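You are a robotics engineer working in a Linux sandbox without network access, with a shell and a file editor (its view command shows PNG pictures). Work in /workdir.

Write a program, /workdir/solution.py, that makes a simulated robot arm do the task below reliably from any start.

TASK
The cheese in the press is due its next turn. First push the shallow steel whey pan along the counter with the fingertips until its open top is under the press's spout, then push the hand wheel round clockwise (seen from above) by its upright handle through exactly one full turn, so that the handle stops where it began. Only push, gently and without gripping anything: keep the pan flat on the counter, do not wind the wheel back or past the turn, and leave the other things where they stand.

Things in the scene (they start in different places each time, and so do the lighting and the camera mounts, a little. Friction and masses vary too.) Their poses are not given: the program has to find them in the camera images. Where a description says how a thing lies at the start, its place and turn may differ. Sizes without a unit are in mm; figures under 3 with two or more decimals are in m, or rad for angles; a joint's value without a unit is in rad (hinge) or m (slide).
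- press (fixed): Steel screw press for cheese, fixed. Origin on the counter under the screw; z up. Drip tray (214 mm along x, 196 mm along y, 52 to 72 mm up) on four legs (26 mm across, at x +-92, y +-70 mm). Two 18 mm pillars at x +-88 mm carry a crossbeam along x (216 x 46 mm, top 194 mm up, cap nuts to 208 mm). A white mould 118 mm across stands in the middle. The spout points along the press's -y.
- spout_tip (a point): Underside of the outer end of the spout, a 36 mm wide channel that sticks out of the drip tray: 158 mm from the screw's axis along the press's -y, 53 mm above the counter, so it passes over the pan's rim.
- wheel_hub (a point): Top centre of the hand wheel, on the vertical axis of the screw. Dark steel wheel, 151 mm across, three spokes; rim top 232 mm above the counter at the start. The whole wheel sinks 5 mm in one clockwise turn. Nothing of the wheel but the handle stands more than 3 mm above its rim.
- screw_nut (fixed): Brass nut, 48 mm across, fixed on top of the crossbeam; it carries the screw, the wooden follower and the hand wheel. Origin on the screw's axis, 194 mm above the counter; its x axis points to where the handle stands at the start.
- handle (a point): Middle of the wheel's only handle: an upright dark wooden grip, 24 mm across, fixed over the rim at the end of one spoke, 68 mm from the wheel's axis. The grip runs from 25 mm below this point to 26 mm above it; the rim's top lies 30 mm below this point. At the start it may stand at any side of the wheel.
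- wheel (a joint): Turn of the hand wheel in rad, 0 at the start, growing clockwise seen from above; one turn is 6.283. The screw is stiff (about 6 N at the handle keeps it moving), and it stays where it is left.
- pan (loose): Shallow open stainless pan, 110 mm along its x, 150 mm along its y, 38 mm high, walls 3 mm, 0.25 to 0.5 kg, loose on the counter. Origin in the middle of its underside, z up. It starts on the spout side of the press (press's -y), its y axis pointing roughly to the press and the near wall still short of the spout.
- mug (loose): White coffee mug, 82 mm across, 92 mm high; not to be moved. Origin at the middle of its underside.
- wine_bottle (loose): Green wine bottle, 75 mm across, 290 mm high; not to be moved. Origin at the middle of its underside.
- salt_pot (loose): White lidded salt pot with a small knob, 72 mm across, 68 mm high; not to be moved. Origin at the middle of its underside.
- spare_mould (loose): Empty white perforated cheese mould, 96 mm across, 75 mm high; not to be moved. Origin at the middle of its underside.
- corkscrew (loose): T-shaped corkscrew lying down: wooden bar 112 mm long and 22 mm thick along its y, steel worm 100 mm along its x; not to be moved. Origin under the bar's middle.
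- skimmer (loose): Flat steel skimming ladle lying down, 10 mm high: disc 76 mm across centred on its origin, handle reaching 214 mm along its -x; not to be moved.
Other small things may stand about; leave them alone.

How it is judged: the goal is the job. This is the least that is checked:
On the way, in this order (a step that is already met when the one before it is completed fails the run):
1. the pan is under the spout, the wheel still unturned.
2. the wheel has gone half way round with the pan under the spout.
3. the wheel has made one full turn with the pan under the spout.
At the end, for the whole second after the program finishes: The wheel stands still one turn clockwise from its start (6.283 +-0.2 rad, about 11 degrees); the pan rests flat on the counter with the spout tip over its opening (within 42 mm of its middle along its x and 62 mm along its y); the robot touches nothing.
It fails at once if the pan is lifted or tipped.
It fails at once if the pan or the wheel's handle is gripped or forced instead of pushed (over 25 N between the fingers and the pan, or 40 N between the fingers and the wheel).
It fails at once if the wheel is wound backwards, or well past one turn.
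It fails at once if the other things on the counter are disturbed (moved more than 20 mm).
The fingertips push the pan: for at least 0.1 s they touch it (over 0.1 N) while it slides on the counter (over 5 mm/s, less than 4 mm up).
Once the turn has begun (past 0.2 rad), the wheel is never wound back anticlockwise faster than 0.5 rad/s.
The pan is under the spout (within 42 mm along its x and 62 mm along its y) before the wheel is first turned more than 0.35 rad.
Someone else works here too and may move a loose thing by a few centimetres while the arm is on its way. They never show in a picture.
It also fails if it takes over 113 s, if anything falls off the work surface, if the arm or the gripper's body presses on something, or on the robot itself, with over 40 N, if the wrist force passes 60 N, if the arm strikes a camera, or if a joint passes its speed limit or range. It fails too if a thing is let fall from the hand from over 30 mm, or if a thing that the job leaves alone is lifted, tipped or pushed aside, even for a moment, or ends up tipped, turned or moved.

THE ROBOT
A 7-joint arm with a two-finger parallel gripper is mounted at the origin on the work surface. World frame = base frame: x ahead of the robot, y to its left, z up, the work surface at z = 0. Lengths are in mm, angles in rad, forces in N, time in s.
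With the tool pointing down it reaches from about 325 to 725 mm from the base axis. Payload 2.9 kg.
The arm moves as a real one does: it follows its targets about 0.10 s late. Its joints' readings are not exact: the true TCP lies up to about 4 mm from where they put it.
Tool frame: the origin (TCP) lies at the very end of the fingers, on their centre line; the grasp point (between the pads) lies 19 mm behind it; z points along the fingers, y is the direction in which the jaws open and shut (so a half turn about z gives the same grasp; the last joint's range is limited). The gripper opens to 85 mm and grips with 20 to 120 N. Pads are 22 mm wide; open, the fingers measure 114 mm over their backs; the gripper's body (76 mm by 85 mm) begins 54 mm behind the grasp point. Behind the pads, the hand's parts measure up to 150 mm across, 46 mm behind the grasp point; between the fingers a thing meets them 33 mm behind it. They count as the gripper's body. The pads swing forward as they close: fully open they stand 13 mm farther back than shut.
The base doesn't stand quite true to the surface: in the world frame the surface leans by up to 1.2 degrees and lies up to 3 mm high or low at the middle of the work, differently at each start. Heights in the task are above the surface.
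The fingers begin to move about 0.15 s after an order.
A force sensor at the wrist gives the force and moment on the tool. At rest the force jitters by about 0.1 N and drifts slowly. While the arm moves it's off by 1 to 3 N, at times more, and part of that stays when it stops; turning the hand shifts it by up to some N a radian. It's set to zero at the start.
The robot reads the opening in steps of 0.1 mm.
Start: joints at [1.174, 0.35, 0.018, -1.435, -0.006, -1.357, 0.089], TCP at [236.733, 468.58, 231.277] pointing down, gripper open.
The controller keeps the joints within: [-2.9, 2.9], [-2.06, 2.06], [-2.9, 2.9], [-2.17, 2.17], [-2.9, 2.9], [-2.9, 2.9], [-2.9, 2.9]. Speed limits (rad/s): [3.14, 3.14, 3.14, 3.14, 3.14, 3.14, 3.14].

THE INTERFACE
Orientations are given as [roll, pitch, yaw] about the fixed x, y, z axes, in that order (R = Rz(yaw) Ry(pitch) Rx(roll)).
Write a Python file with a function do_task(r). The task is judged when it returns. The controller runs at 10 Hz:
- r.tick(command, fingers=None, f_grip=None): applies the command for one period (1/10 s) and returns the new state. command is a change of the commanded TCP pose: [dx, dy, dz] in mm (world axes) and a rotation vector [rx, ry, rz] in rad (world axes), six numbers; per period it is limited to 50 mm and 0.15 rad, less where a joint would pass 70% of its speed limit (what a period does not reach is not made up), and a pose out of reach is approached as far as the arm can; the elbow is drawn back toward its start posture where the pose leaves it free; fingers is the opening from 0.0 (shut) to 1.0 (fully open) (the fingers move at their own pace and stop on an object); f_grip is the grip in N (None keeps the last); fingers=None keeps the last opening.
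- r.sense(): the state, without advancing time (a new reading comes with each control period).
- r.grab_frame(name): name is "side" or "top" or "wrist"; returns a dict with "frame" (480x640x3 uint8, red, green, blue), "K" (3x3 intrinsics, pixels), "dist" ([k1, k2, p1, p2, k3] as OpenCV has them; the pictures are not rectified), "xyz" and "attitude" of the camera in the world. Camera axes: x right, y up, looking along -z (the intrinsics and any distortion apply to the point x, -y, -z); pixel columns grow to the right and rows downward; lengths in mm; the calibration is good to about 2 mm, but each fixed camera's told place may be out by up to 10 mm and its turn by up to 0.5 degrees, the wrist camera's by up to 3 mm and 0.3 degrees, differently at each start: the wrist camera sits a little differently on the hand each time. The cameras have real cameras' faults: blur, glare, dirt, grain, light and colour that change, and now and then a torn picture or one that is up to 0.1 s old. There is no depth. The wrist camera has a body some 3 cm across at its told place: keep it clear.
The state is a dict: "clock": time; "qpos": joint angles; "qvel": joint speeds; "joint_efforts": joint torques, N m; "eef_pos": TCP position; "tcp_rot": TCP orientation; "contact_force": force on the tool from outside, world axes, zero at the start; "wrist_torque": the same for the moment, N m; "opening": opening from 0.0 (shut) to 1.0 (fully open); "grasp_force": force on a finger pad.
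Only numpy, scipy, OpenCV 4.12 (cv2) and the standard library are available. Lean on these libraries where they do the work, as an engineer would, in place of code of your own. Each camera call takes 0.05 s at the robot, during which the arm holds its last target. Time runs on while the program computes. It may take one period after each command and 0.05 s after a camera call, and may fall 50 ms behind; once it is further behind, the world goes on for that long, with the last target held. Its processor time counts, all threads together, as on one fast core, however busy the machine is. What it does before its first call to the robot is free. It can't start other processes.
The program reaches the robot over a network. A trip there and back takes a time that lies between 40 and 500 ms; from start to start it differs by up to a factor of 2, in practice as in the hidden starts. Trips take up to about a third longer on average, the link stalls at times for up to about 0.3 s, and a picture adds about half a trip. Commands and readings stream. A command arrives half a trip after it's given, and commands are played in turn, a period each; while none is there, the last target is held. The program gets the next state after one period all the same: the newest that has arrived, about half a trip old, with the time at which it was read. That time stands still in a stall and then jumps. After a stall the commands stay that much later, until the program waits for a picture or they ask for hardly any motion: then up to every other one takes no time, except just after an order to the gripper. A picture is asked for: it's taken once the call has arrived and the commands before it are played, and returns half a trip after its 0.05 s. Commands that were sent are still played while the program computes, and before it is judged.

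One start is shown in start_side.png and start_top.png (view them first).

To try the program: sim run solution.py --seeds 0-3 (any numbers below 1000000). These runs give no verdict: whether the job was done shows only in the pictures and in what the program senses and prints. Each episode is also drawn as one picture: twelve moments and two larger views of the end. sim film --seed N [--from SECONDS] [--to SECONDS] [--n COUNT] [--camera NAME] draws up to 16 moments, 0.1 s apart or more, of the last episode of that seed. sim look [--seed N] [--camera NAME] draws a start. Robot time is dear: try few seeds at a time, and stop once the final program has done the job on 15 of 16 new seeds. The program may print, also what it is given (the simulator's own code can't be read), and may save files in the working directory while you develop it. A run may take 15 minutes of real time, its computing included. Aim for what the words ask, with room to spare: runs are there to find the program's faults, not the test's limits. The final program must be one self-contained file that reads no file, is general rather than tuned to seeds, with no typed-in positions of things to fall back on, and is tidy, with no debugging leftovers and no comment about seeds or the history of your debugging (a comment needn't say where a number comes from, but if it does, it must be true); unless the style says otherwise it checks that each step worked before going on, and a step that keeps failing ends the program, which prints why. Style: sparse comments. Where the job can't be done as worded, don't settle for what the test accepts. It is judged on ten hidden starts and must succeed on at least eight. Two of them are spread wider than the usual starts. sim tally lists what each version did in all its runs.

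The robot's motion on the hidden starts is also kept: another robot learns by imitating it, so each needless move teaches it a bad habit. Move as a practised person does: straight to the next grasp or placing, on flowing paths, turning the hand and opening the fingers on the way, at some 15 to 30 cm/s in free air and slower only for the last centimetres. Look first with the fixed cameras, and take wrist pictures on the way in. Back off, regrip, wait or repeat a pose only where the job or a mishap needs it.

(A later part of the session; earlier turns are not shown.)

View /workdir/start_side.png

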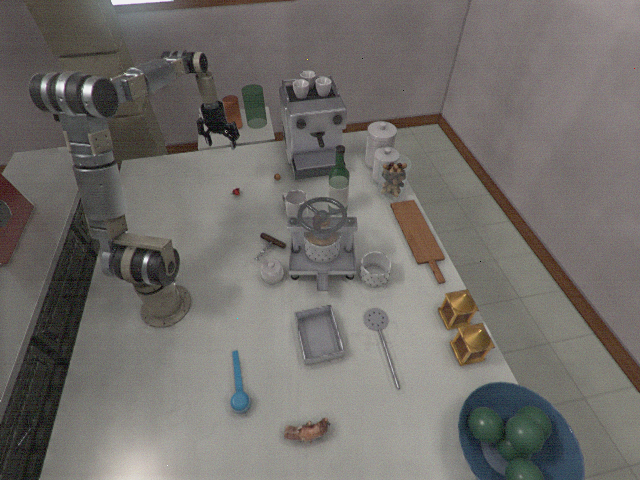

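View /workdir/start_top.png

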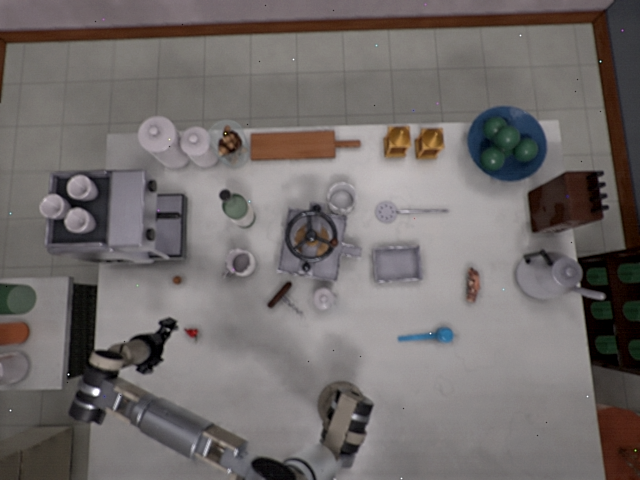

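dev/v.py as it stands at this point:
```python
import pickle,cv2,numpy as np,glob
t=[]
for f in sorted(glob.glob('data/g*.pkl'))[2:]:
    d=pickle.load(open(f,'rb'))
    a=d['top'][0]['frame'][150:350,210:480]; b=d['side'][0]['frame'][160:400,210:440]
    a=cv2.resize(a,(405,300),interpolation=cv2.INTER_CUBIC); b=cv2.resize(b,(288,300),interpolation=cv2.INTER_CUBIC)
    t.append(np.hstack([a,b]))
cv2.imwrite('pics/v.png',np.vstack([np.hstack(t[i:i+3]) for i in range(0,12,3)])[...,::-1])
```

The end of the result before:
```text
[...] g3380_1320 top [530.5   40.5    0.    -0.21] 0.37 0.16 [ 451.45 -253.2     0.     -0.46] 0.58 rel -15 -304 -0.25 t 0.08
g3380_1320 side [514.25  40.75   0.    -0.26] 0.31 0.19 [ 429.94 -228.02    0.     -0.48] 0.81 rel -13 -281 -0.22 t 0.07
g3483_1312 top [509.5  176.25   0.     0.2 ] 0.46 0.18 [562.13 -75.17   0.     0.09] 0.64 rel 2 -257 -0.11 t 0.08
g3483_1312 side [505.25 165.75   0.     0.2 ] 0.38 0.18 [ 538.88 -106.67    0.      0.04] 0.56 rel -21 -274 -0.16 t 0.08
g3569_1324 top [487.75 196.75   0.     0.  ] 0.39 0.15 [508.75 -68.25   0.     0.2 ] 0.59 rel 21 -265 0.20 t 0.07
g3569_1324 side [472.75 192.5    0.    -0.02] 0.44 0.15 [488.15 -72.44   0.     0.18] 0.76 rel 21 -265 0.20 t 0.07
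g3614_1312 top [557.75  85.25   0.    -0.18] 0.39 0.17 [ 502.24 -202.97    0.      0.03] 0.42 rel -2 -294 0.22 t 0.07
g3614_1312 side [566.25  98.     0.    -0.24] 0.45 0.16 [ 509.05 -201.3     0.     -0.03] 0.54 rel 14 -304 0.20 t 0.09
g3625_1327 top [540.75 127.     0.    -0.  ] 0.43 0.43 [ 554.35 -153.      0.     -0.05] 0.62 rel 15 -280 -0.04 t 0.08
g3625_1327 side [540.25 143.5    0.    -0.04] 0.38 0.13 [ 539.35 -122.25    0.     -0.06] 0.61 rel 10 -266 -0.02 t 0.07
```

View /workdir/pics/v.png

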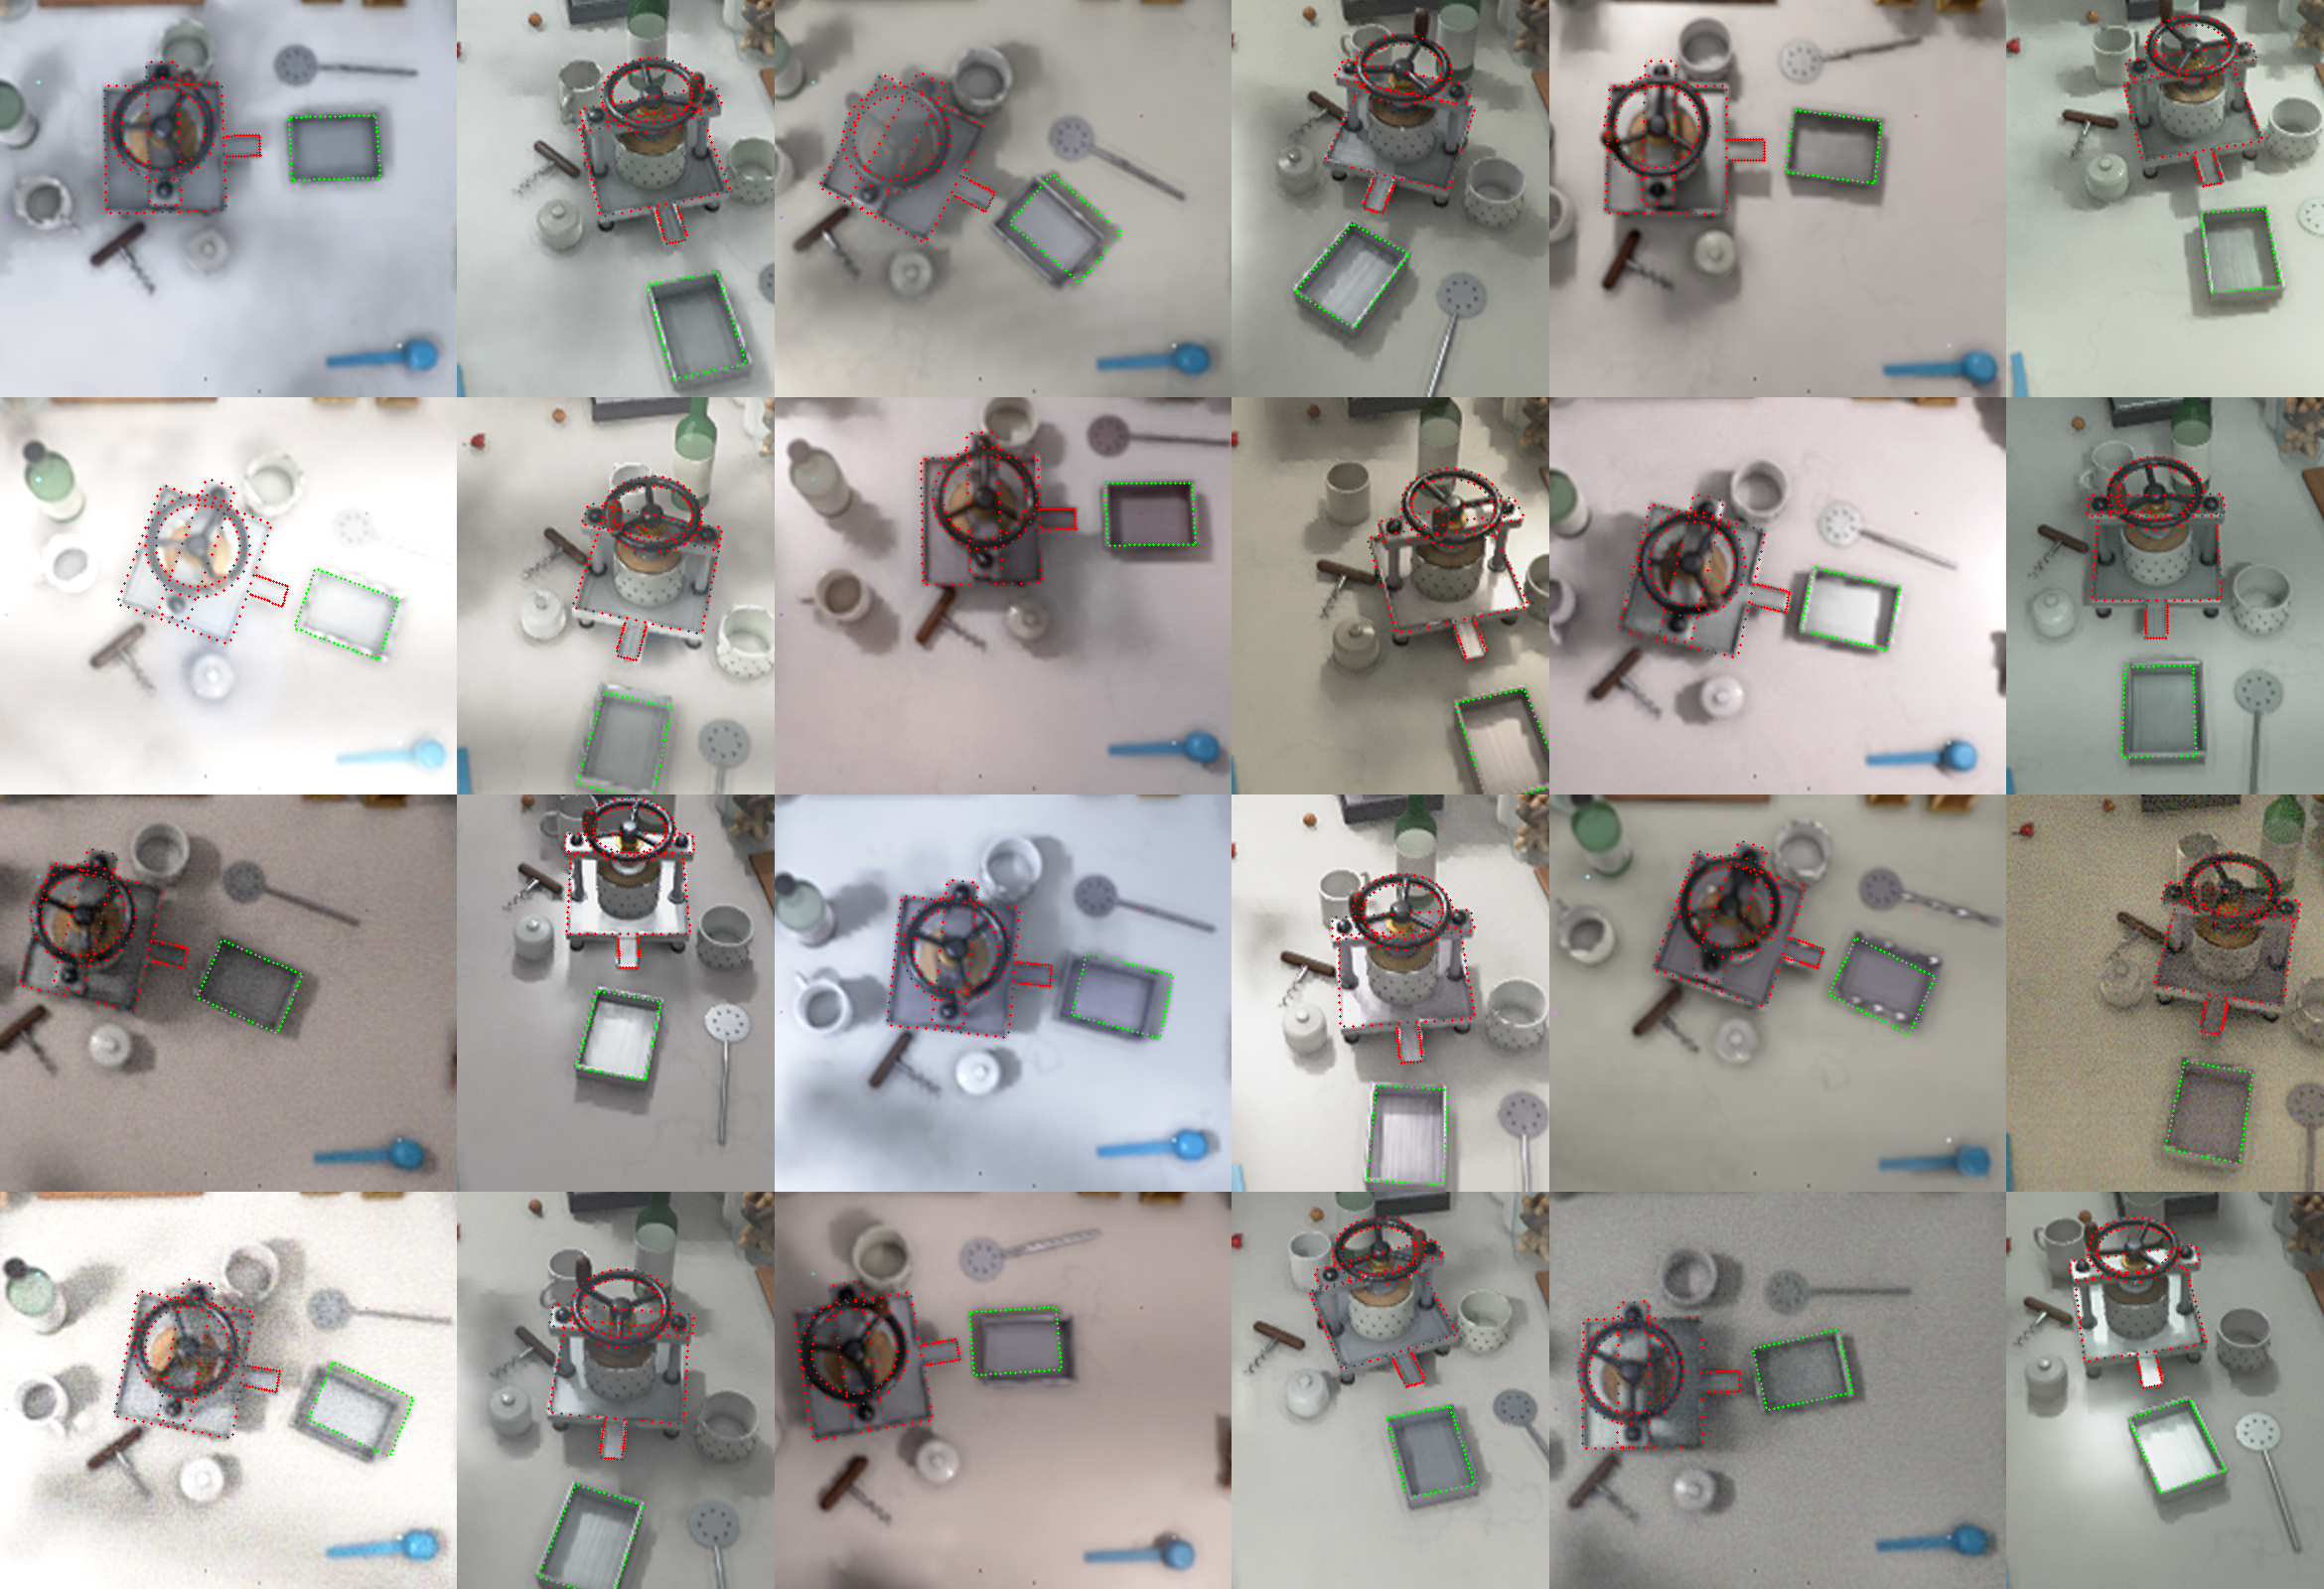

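```bash
cd /workdir; cat > dev/mot.py <<'E'

DT = 0.1

def heading(a):
    return np.array([np.cos(a), np.sin(a), 0.0])

def wrap(a):
    return (a + np.pi) % (2 * np.pi) - np.pi

def at_height(p, z):
    return np.array([p[0], p[1], z])

def rounded(knots, blend):
    knots = np.array(knots, float)
    parts, last = [], knots[0]
    s = np.linspace(0, 1, 30)[:, None]
    for a, b, c in zip(knots, knots[1:], knots[2:]):
        la, lc = np.linalg.norm((a - b)[:3]) + 1e-9, np.linalg.norm((c - b)[:3]) + 1e-9
        p, q = b + (a - b) * min(0.5, blend / la), b + (c - b) * min(0.5, blend / lc)
        parts += [last + (p - last) * s, (1 - s) ** 2 * p + 2 * s * (1 - s) * b + s * s * q]
        last = q
    return np.vstack(parts + [last + (knots[-1] - last) * s])

def timed(path, accel=500.0):
    """rows x,y,z,yaw,speed -> one row per period"""
    d = np.r_[0, np.cumsum(np.linalg.norm(np.diff(path[:, :4], axis=0) * [1, 1, 1, 150], axis=1))]
    s = np.linspace(0, d[-1], max(5, int(d[-1])))
    p = np.stack([np.interp(s, d, c) for c in path.T], 1)
    ds = s[1] + 1e-9
    bend = np.linalg.norm(np.gradient(np.gradient(p[:, :3], ds, axis=0), ds, axis=0), axis=1)
    v2 = np.minimum(p[:, 4] ** 2, 1.5 * accel / (bend + 1e-9))
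    v2[[0, -1]] = 0
    v2 = np.minimum.accumulate(v2 - 2 * accel * s) + 2 * accel * s
    v2 = np.minimum.accumulate((v2 + 2 * accel * s)[::-1])[::-1] - 2 * accel * s
    v = np.sqrt(np.maximum(v2, 0))
    t = np.r_[0, np.cumsum(2 * ds / (v[1:] + v[:-1] + 1e-9))]
    ticks = np.linspace(0, t[-1], int(np.ceil(t[-1] / DT)) + 1)[1:]
    return np.stack([np.interp(ticks, t, c) for c in p[:, :4].T], 1)

class Arm:
    def __init__(self, r):
        self.r = r
        self.state = r.sense()
        self.pos = np.array(self.state["eef_pos"], float)
        self.rot = Rotation.from_euler("xyz", self.state["tcp_rot"])
        self.yaw = self.state["tcp_rot"][2]
        self.log=[]
    def step(self, pose, fingers=None):
        rot = Rotation.from_euler("xyz", [np.pi, 0, pose[3]])
        self.state = self.r.tick(np.r_[pose[:3] - self.pos, (rot * self.rot.inv()).as_rotvec()], fingers)
        self.pos, self.rot, self.yaw = pose[:3].copy(), rot, pose[3]
        self.log.append((pose.copy(),self.state))
    def follow(self, path, fingers=None):
        for pose in timed(path):
            self.step(pose, fingers); fingers=None
E
cat > dev/col_main.py <<'E'
import pickle
def do_task(r):
    arm=Arm(r); out={}
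    P=[];Q=[]
    for n in ('top','side'):
        out[n]=[r.grab_frame(n)]
        v=View(out[n][0])
        g=grid((520,0,0,0),(240,350,0,0),(7,7,1,1))
        s=v.score(RIM[::2],g,1.5); res=[]
        for p in peaks(g,s,4,25):
            p,_=climb(v,RIM,p,(4,4,0,0),0,2)
            p,_=best(v,PRESS,grid(p,(0,0,0,np.pi),(1,1,1,.05)),1.5)
            res.append(climb(v,PRESS,p,(3,3,0,.03),0,3))
        p,sp=max(res,key=lambda r:r[1])
        c=p+[280*np.sin(p[3]),-280*np.cos(p[3]),0,0]
        g=grid(c,(110,110,0,.7),(9,9,1,.14)); s=v.score(PAN[::2],g,2)
        q,sq=max([climb(v,PAN,q,(4,4,0,.06),0,3) for q in peaks(g,s,4,12)],key=lambda r:r[1])
        P.append(p);Q.append(q)
    p=np.mean(P,0); q=Q[1]+p-P[1]; out['press']=p; out['pan']=q
    yaw=q[3]+np.pi/2
    hover=at_height(q[:3]-115*heading(yaw),85)
    a=arm.pos; 
    def mid(f):
        m=a+(hover-a)*f; m[:2]*=max(1,350/np.hypot(*m[:2])); return np.r_[m[:2],330,arm.yaw+(yaw-arm.yaw)*f,280]
    arm.follow(rounded([np.r_[a,arm.yaw,280],mid(.2),mid(.75),np.r_[hover,yaw,280]],150),0.6)
    out['w1']=r.grab_frame('wrist'); out['s1']=r.sense()
    out['w1b']=r.grab_frame('wrist'); out['s1b']=r.sense()
    out['side1']=r.grab_frame('side')
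    y2=p[3]+np.pi/2
    look=at_height(p[:3]-80*heading(y2),325)
    arm.follow(rounded([np.r_[hover,yaw,250],np.r_[at_height(p[:3]-200*heading(y2),325),y2,250],np.r_[look,y2,250]],100),0.0)
    out['w2']=r.grab_frame('wrist'); out['s2']=r.sense()
    out['w2b']=r.grab_frame('wrist'); out['s2b']=r.sense()
    out['log']=arm.log
    k='%d_%d'%(out['top'][0]['xyz'][0]*10,out['top'][0]['xyz'][2]*10)
    pickle.dump(out,open(f'/workdir/data/c{k}.pkl','wb')); print('saved',k,p,q)
    for s,t in (('s1',hover),('s1b',hover),('s2',look),('s2b',look)): print(s,out[s]['clock'],out[s]['eef_pos']-t,out[s]['tcp_rot'],out[s]['contact_force'],out[s]['qpos'])
    print(out['w1']['xyz']-out['w1b']['xyz'],out['w2']['xyz']-out['w2b']['xyz'])
E
cat dev/vis.py dev/mot.py dev/col_main.py > dev/col.py; sim run dev/col.py --seeds 14-19
```

```text
seed 14: ran (9.69 s)
  peaks (forces smoothed over 0.04 s; joint_speed as a share of its limit): {'wrist_N': 1.5, 'joint_speed': 0.29}
  printed:
    saved 3258_13105 [5.01375e+02 3.07500e+01 0.00000e+00 1.68750e-01] [ 5.41365653e+02 -2.38447139e+02  0.00000000e+00 -9.62499985e-02]
    s1 5.0083 [-1.02454624 -0.40436963  1.2869316 ] [ 3.13986632e+00 -8.07180711e-05  1.47677449e+00] [-0.20240063 -0.25693811 -0.01589837] [-0.44420559  0.74794189 -0.13530972 -1.21402851  0.10010115 -1.18442762
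     -2.05811817]
    s1b 5.2583 [-0.12071959 -0.27377557  0.60011026] [3.13957653e+00 1.17535372e-04 1.47675258e+00] [ 0.06877377  0.03702961 -0.21763014] [-0.44444132  0.74943775 -0.1333792  -1.21289998  0.09882389 -1.18354029
     -2.05633575]
    s2 8.075 [0.02108385 0.51253178 0.76259301] [3.13977688e+00 6.61969822e-05 1.74276340e+00] [0.4488068  0.40950313 0.15208628] [-0.04653796  0.30035506  0.0552848  -1.25329327 -0.01611671 -1.58657205
     -1.73674531]
    s2b 8.325 [-0.25088042 -1.66996452  0.33274307] [3.13996533e+00 4.09093596e-05 1.73786415e+00] [0.22049845 0.37339552 0.24139851] [-0.05078761  0.30032089  0.05528272 -1.2544554  -0.01612125 -1.58563406
     -1.73607897]
    [-2.14822576  1.04919631  3.13194579] [ 0.28996162 -0.46023082  0.91258132]
seed 15: ran (10.16 s, 0.12 s of it while the program computed)
  peaks (forces smoothed over 0.04 s; joint_speed as a share of its limit): {'wrist_N': 2.16, 'joint_speed': 0.29}
  printed:
    saved 3122_13178 [ 5.50125000e+02  5.40000000e+01  0.00000000e+00 -4.02500002e-01] [ 4.30156721e+02 -1.83072054e+02  0.00000000e+00 -1.87500001e-01]
    s1 5.0 [-1.36358835 -1.37294526  1.4265856 ] [ 3.13856869e+00 -9.66896199e-04  1.38140591e+00] [-0.204782    0.19112102  0.43652636] [-0.30087327  0.52499586 -0.33681367 -1.63944184  0.1995301  -1.00851391
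     -2.08344617]
    s1b 5.325 [1.13889083 0.88714997 0.34285482] [3.14022068e+00 4.05797624e-04 1.38826132e+00] [-0.58648971 -0.30809218  0.2548945 ] [-0.29551083  0.52767658 -0.33417351 -1.63824034  0.19679503 -1.00747411
     -2.08100421]
    s2 8.4583 [-0.06581609 -1.51999582  0.91668909] [3.13858601e+00 1.04088528e-03 1.16655920e+00] [-0.31449444 -0.05187649  0.46550189] [ 0.08192115  0.3245395  -0.05193807 -1.22571442  0.014342   -1.58946046
     -1.13354279]
    s2b 8.775 [ 0.18085442 -1.31295103  0.36537729] [3.13958569e+00 1.65683810e-03 1.16702294e+00] [-0.34118017 -0.22448399  0.26091595] [ 0.08187128  0.32589284 -0.05128443 -1.22530372  0.0140644  -1.58967592
     -1.13343508]
    [-5.20900728 -3.22327752  4.25483912] [-1.73313802 -2.71755211  1.31795747]
seed 16: ran (10.96 s, 0.08 s of it while the program computed)
  peaks (forces smoothed over 0.04 s; joint_speed as a share of its limit): {'wrist_N': 1.58, 'joint_speed': 0.3}
  printed:
    saved 3193_13205 [ 5.90750000e+02 -3.87500000e+00  0.00000000e+00 -6.74999995e-02] [ 5.54562813e+02 -2.77283708e+02  0.00000000e+00  5.75000005e-02]
    s1 5.6 [ 1.48250803 -1.51521979  1.47982147] [ 3.13486131e+00 -3.35386134e-04  1.62986393e+00] [ 0.63443465  0.02794942 -0.15458646] [-0.51693455  0.85187072 -0.06580478 -1.0107107   0.05611945 -1.27523064
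     -2.20623438]
    s1b 6.0083 [ 2.03336216 -1.39280718  0.63918986] [ 3.13506944e+00 -5.38647511e-04  1.62887260e+00] [ 0.8468574   0.33854466 -0.24729127] [-0.51692062  0.85355019 -0.06474168 -1.00969372  0.05540335 -1.27480312
     -2.20427635]
    s2 9.1417 [ 2.05974408 -0.406426    0.70988861] [ 3.13568022e+00 -2.53596157e-04  1.50390227e+00] [ 0.66699443  0.14937432 -0.06355424] [-0.10101671  0.49828784  0.06091951 -0.96924107 -0.02910148 -1.66888282
     -1.55438863]
    s2b 9.55 [ 1.65958229 -4.30030378  0.62088709] [ 3.13522258e+00 -4.22511791e-04  1.49767071e+00] [0.83668834 0.35209795 0.11281624] [-0.10791468  0.49828462  0.06127355 -0.96944161 -0.02910609 -1.66823392
     -1.55473869]
    [-2.64005117  0.76374435  3.64305287] [-0.37849885  2.26818761  0.55491642]
seed 17: ran (11.15 s, 0.14 s of it while the program computed)
  peaks (forces smoothed over 0.04 s; joint_speed as a share of its limit): {'wrist_N': 1.17, 'joint_speed': 0.29}
  printed:
    saved 3373_13042 [ 5.770e+02 -2.375e+00  0.000e+00 -6.125e-02] [ 5.76623885e+02 -2.95479478e+02  0.00000000e+00  4.87500000e-02]
    s1 5.7583 [-0.42007188 -0.78377188  1.29325674] [3.13997628e+00 1.69272330e-03 1.62256213e+00] [-0.50066434  0.0483273  -0.00696729] [-0.54218537  0.91753345 -0.02597301 -0.88272603  0.02071523 -1.33924901
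     -2.18521952]
    s1b 6.2083 [ 0.27788111 -0.50088264  0.33968163] [3.13974511e+00 1.24892254e-03 1.62146345e+00] [-0.47663748 -0.29698485  0.47189044] [-0.54200883  0.91926368 -0.0249014  -0.88177247  0.02037673 -1.33852221
     -2.18319759]
    s2 9.325 [-0.15310273 -1.14592889  0.46632731] [3.14022519e+00 1.70542571e-03 1.50896764e+00] [-0.43112395 -0.196317    0.2107108 ] [-0.10244579  0.4587399   0.06053794 -1.03009269 -0.02861267 -1.65210993
     -1.55945932]
    s2b 9.7167 [-0.04318774 -1.21358196  0.34232519] [3.13988685e+00 1.85038729e-03 1.50890027e+00] [-0.77059329 -0.50995115  0.2493325 ] [-0.10247419  0.45873835  0.06052961 -1.03043941 -0.02875741 -1.65142808
     -1.55942982]
    [-2.31588551  1.66372312  3.77041118] [-0.31030751 -2.1880336   0.56538686]
seed 18: ran (9.54 s)
  peaks (forces smoothed over 0.04 s; joint_speed as a share of its limit): {'wrist_N': 3.9, 'joint_speed': 0.27}
  printed:
    saved 3072_13127 [ 5.98875e+02  1.96625e+02  0.00000e+00 -2.35000e-01] [ 5.29770706e+02 -8.46262859e+01  0.00000000e+00 -1.29999998e-01]
    s1 4.8417 [-0.66547738 -0.12684825  0.60027999] [ 3.13933892e+00 -8.49728704e-04  1.44187824e+00] [-0.2864013  -0.30179636  0.05523906] [-0.1574266   0.58000834 -0.1942983  -1.51813905  0.12351084 -1.05335106
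     -1.82352698]
    s1b 5.0917 [-0.06270037  0.0797266   0.44114874] [3.13914925e+00 6.42506828e-04 1.44463826e+00] [-0.75761186 -0.41947921  0.06881487] [-0.15674167  0.58055761 -0.19316715 -1.51768814  0.12131806 -1.05256964
     -1.82352785]
    s2 7.925 [-0.64170838 -0.53730949  1.06762847] [3.13826701e+00 8.53456969e-04 1.33659319e+00] [-0.4278284  -0.28647186 -0.05664147] [ 0.24309959  0.49568626  0.06257791 -0.97256695 -0.03233694 -1.67167287
     -1.04174041]
    s2b 8.175 [-0.4088835  -0.46952119  0.49686777] [3.13919579e+00 1.39500985e-03 1.33670527e+00] [-0.61212095 -0.29496808  0.01815122] [ 0.24288176  0.49707954  0.06308674 -0.97189391 -0.03265405 -1.67204214
     -1.04167545]
    [-1.1679126   1.57902154  2.41997645] [-1.5929419  -1.8332097   1.36394405]
seed 19: ran (10.57 s)
  peaks (forces smoothed over 0.04 s; joint_speed as a share of its limit): {'wrist_N': 3.85, 'joint_speed': 0.23}
  printed:
    saved 3280_13096 [ 5.81375e+02  6.00000e+01  0.00000e+00 -5.46250e-01] [ 432.0225759  -179.70686618    0.           -0.57625   ]
    s1 5.2167 [ 0.4717032  -0.13997246  0.93768338] [ 3.13523680e+00 -1.99661923e-03  9.97470435e-01] [-0.24512051  0.1397566   0.03061335] [-0.23227743  0.45920686 -0.4094134  -1.76040517  0.21970307 -0.9604255
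     -1.72685306]
    s1b 5.6 [2.73719198 1.10443846 0.42458863] [3.13508665e+00 6.00991095e-06 1.00282246e+00] [-0.36962879 -0.03922076 -0.47491667] [-0.22756302  0.46161086 -0.40800953 -1.75851629  0.21775062 -0.95939926
     -1.72479131]
    s2 8.7083 [ 1.06381288 -1.67029183  1.01972334] [3.13382274e+00 5.65007142e-04 1.02502915e+00] [-0.29491996 -0.01674921 -0.41375732] [ 0.08924785  0.37380427 -0.03568278 -1.15730422  0.00816752 -1.60461423
     -0.9686383 ]
    s2b 9.1417 [ 1.23370969 -1.47201963  0.57220531] [3.13464764e+00 1.18076450e-03 1.02630075e+00] [-0.02565823  0.06155869 -0.34307767] [ 0.08923315  0.37490687 -0.03514406 -1.15689087  0.00797032 -1.60494386
     -0.96942655]
    [-3.59339324 -0.93735869  3.99128235] [-2.02720962 -2.54442186  1.12489301]
seed 14 drawn, picture: /workdir/pics/film_20_14.png
seed 15 drawn, picture: /workdir/pics/film_20_15.png
seed 16 drawn, picture: /workdir/pics/film_20_16.png
seed 17 drawn, picture: /workdir/pics/film_20_17.png
seed 18 drawn, picture: /workdir/pics/film_20_18.png
seed 19 drawn, picture: /workdir/pics/film_20_19.png
6 run
```

```bash
cd /workdir; cat > dev/v.py <<'E'
import pickle,cv2,numpy as np,glob
t=[]
for f in sorted(glob.glob('data/c*.pkl')):
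    d=pickle.load(open(f,'rb'))
    t.append(np.vstack([d['w1b']['frame'],d['w2b']['frame']]))
cv2.imwrite('pics/v.png',np.vstack([np.hstack(t[i:i+3]) for i in range(0,6,3)])[...,::-1])
E
python3 dev/v.py
```

View /workdir/pics/v.png

View /workdir/pics/film_20_16.png

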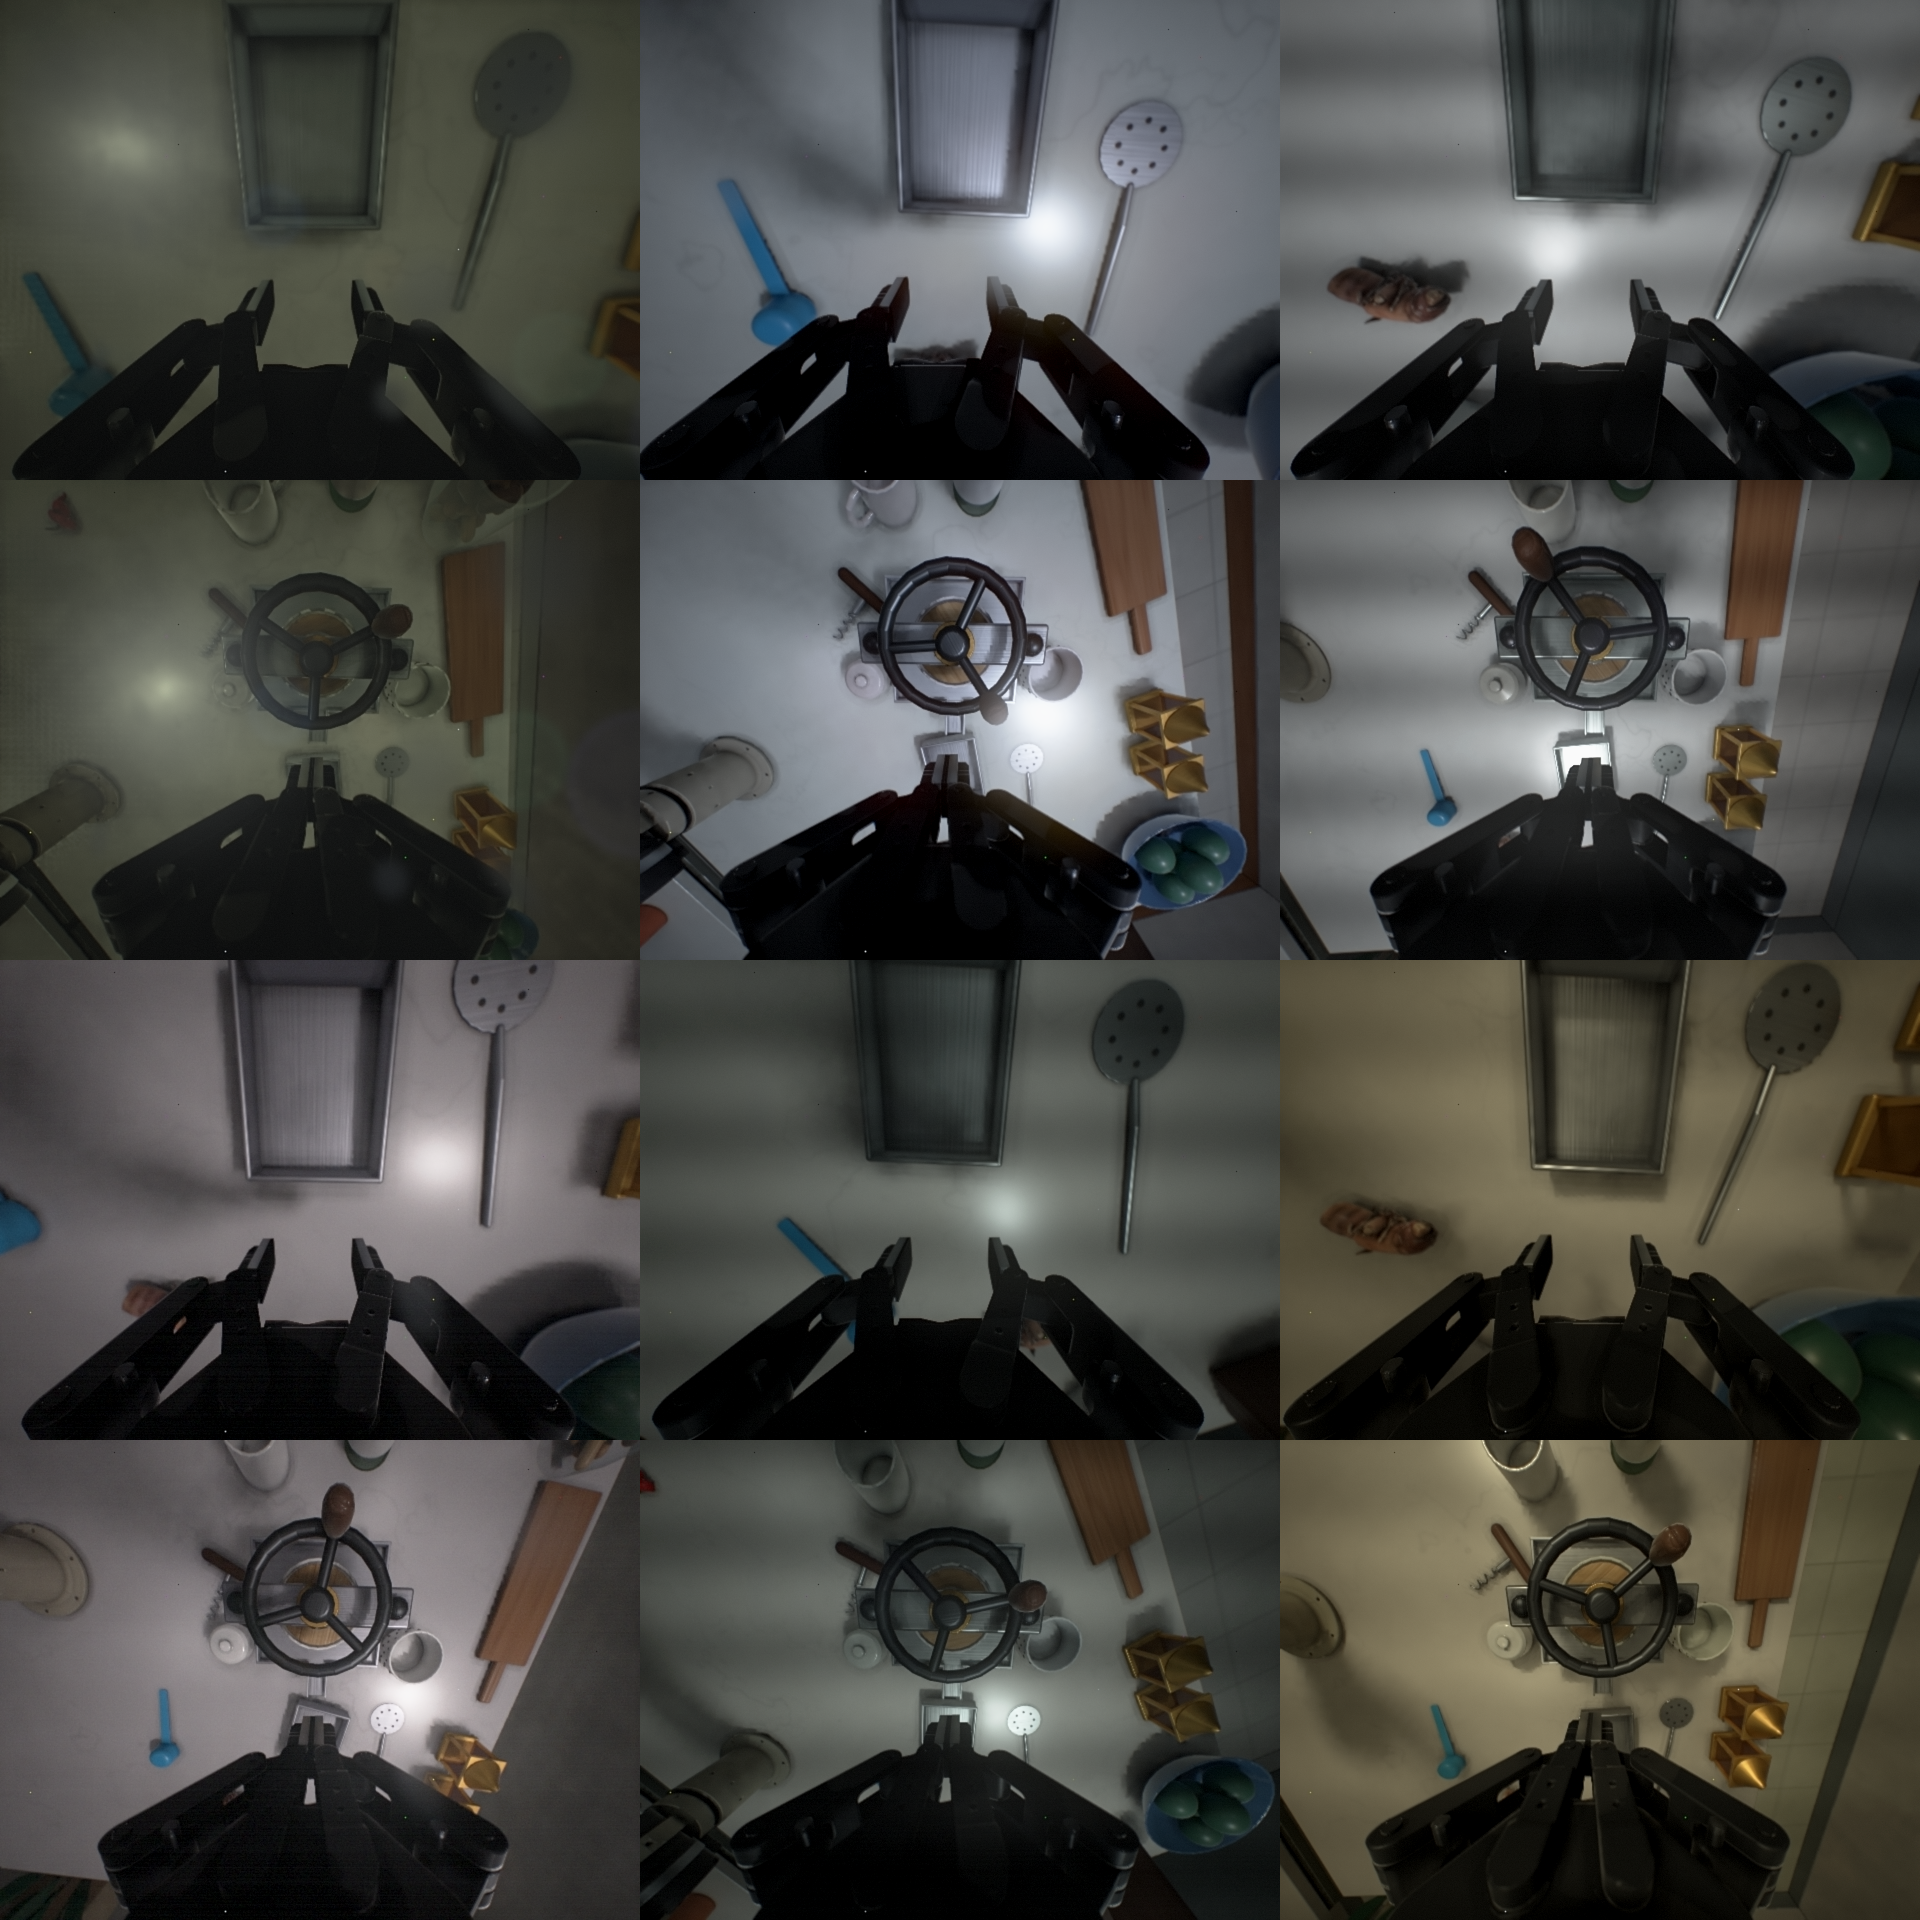

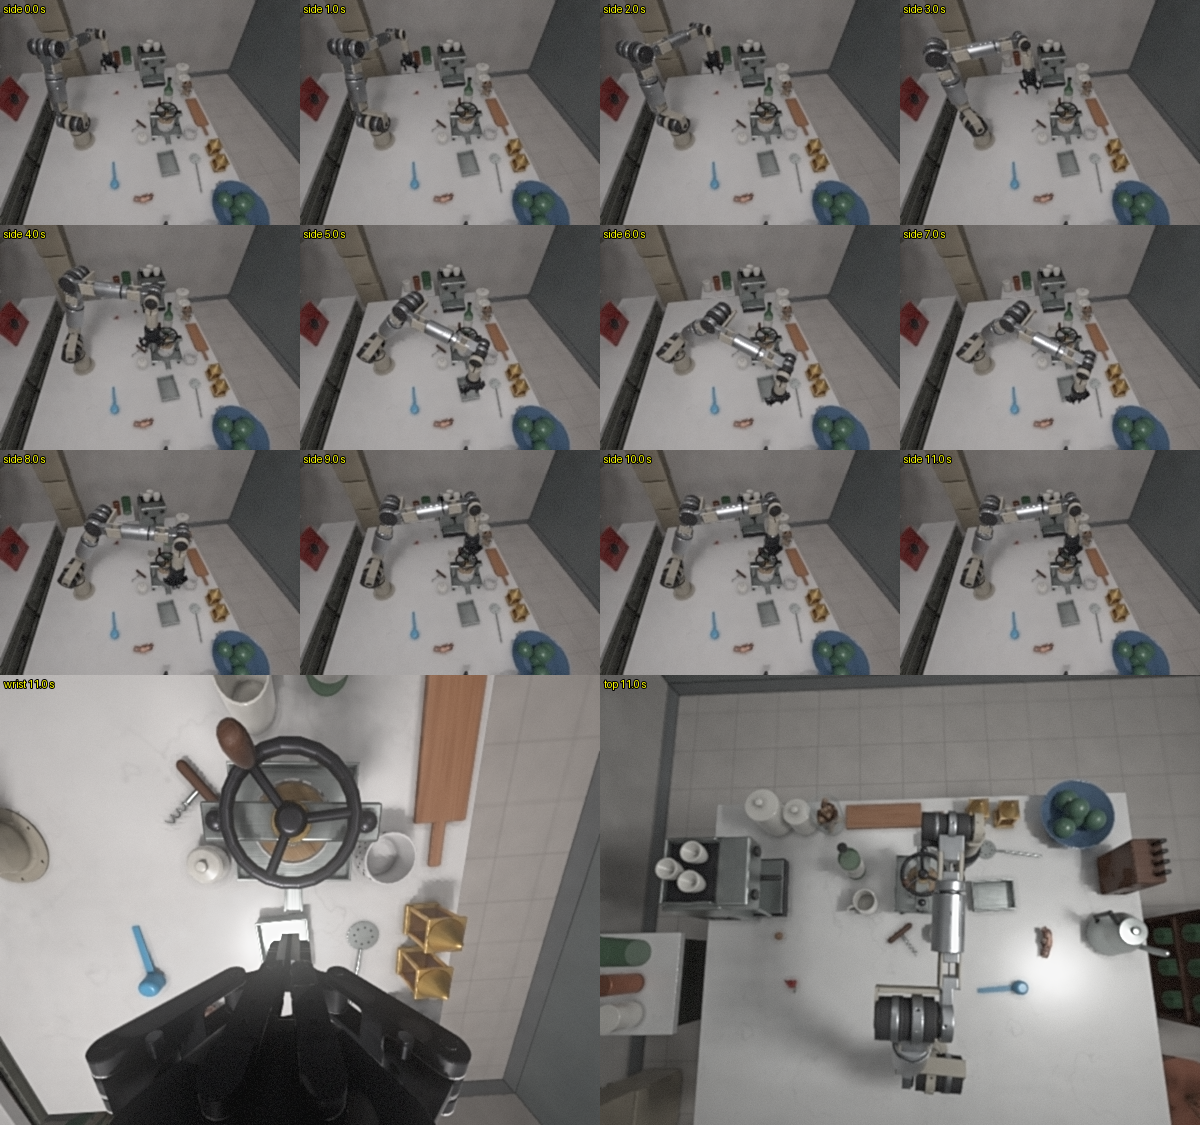

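```bash
cd /workdir; cat > dev/v.py <<'E'
import pickle,cv2,numpy as np,glob
f=sorted(glob.glob('data/c*.pkl'))
a=pickle.load(open(f[1],'rb'))['w2b']['frame']; b=pickle.load(open(f[5],'rb'))['w2b']['frame']
g=lambda x:(255*(x/255.)**.55).astype(np.uint8)
cv2.imwrite('pics/v.png',cv2.resize(np.hstack([g(a)[30:370,210:430],g(b)[30:370,210:430]]),None,fx=4,fy=4,interpolation=cv2.INTER_CUBIC)[...,::-1])
E
python3 dev/v.py
```

View /workdir/pics/v.png

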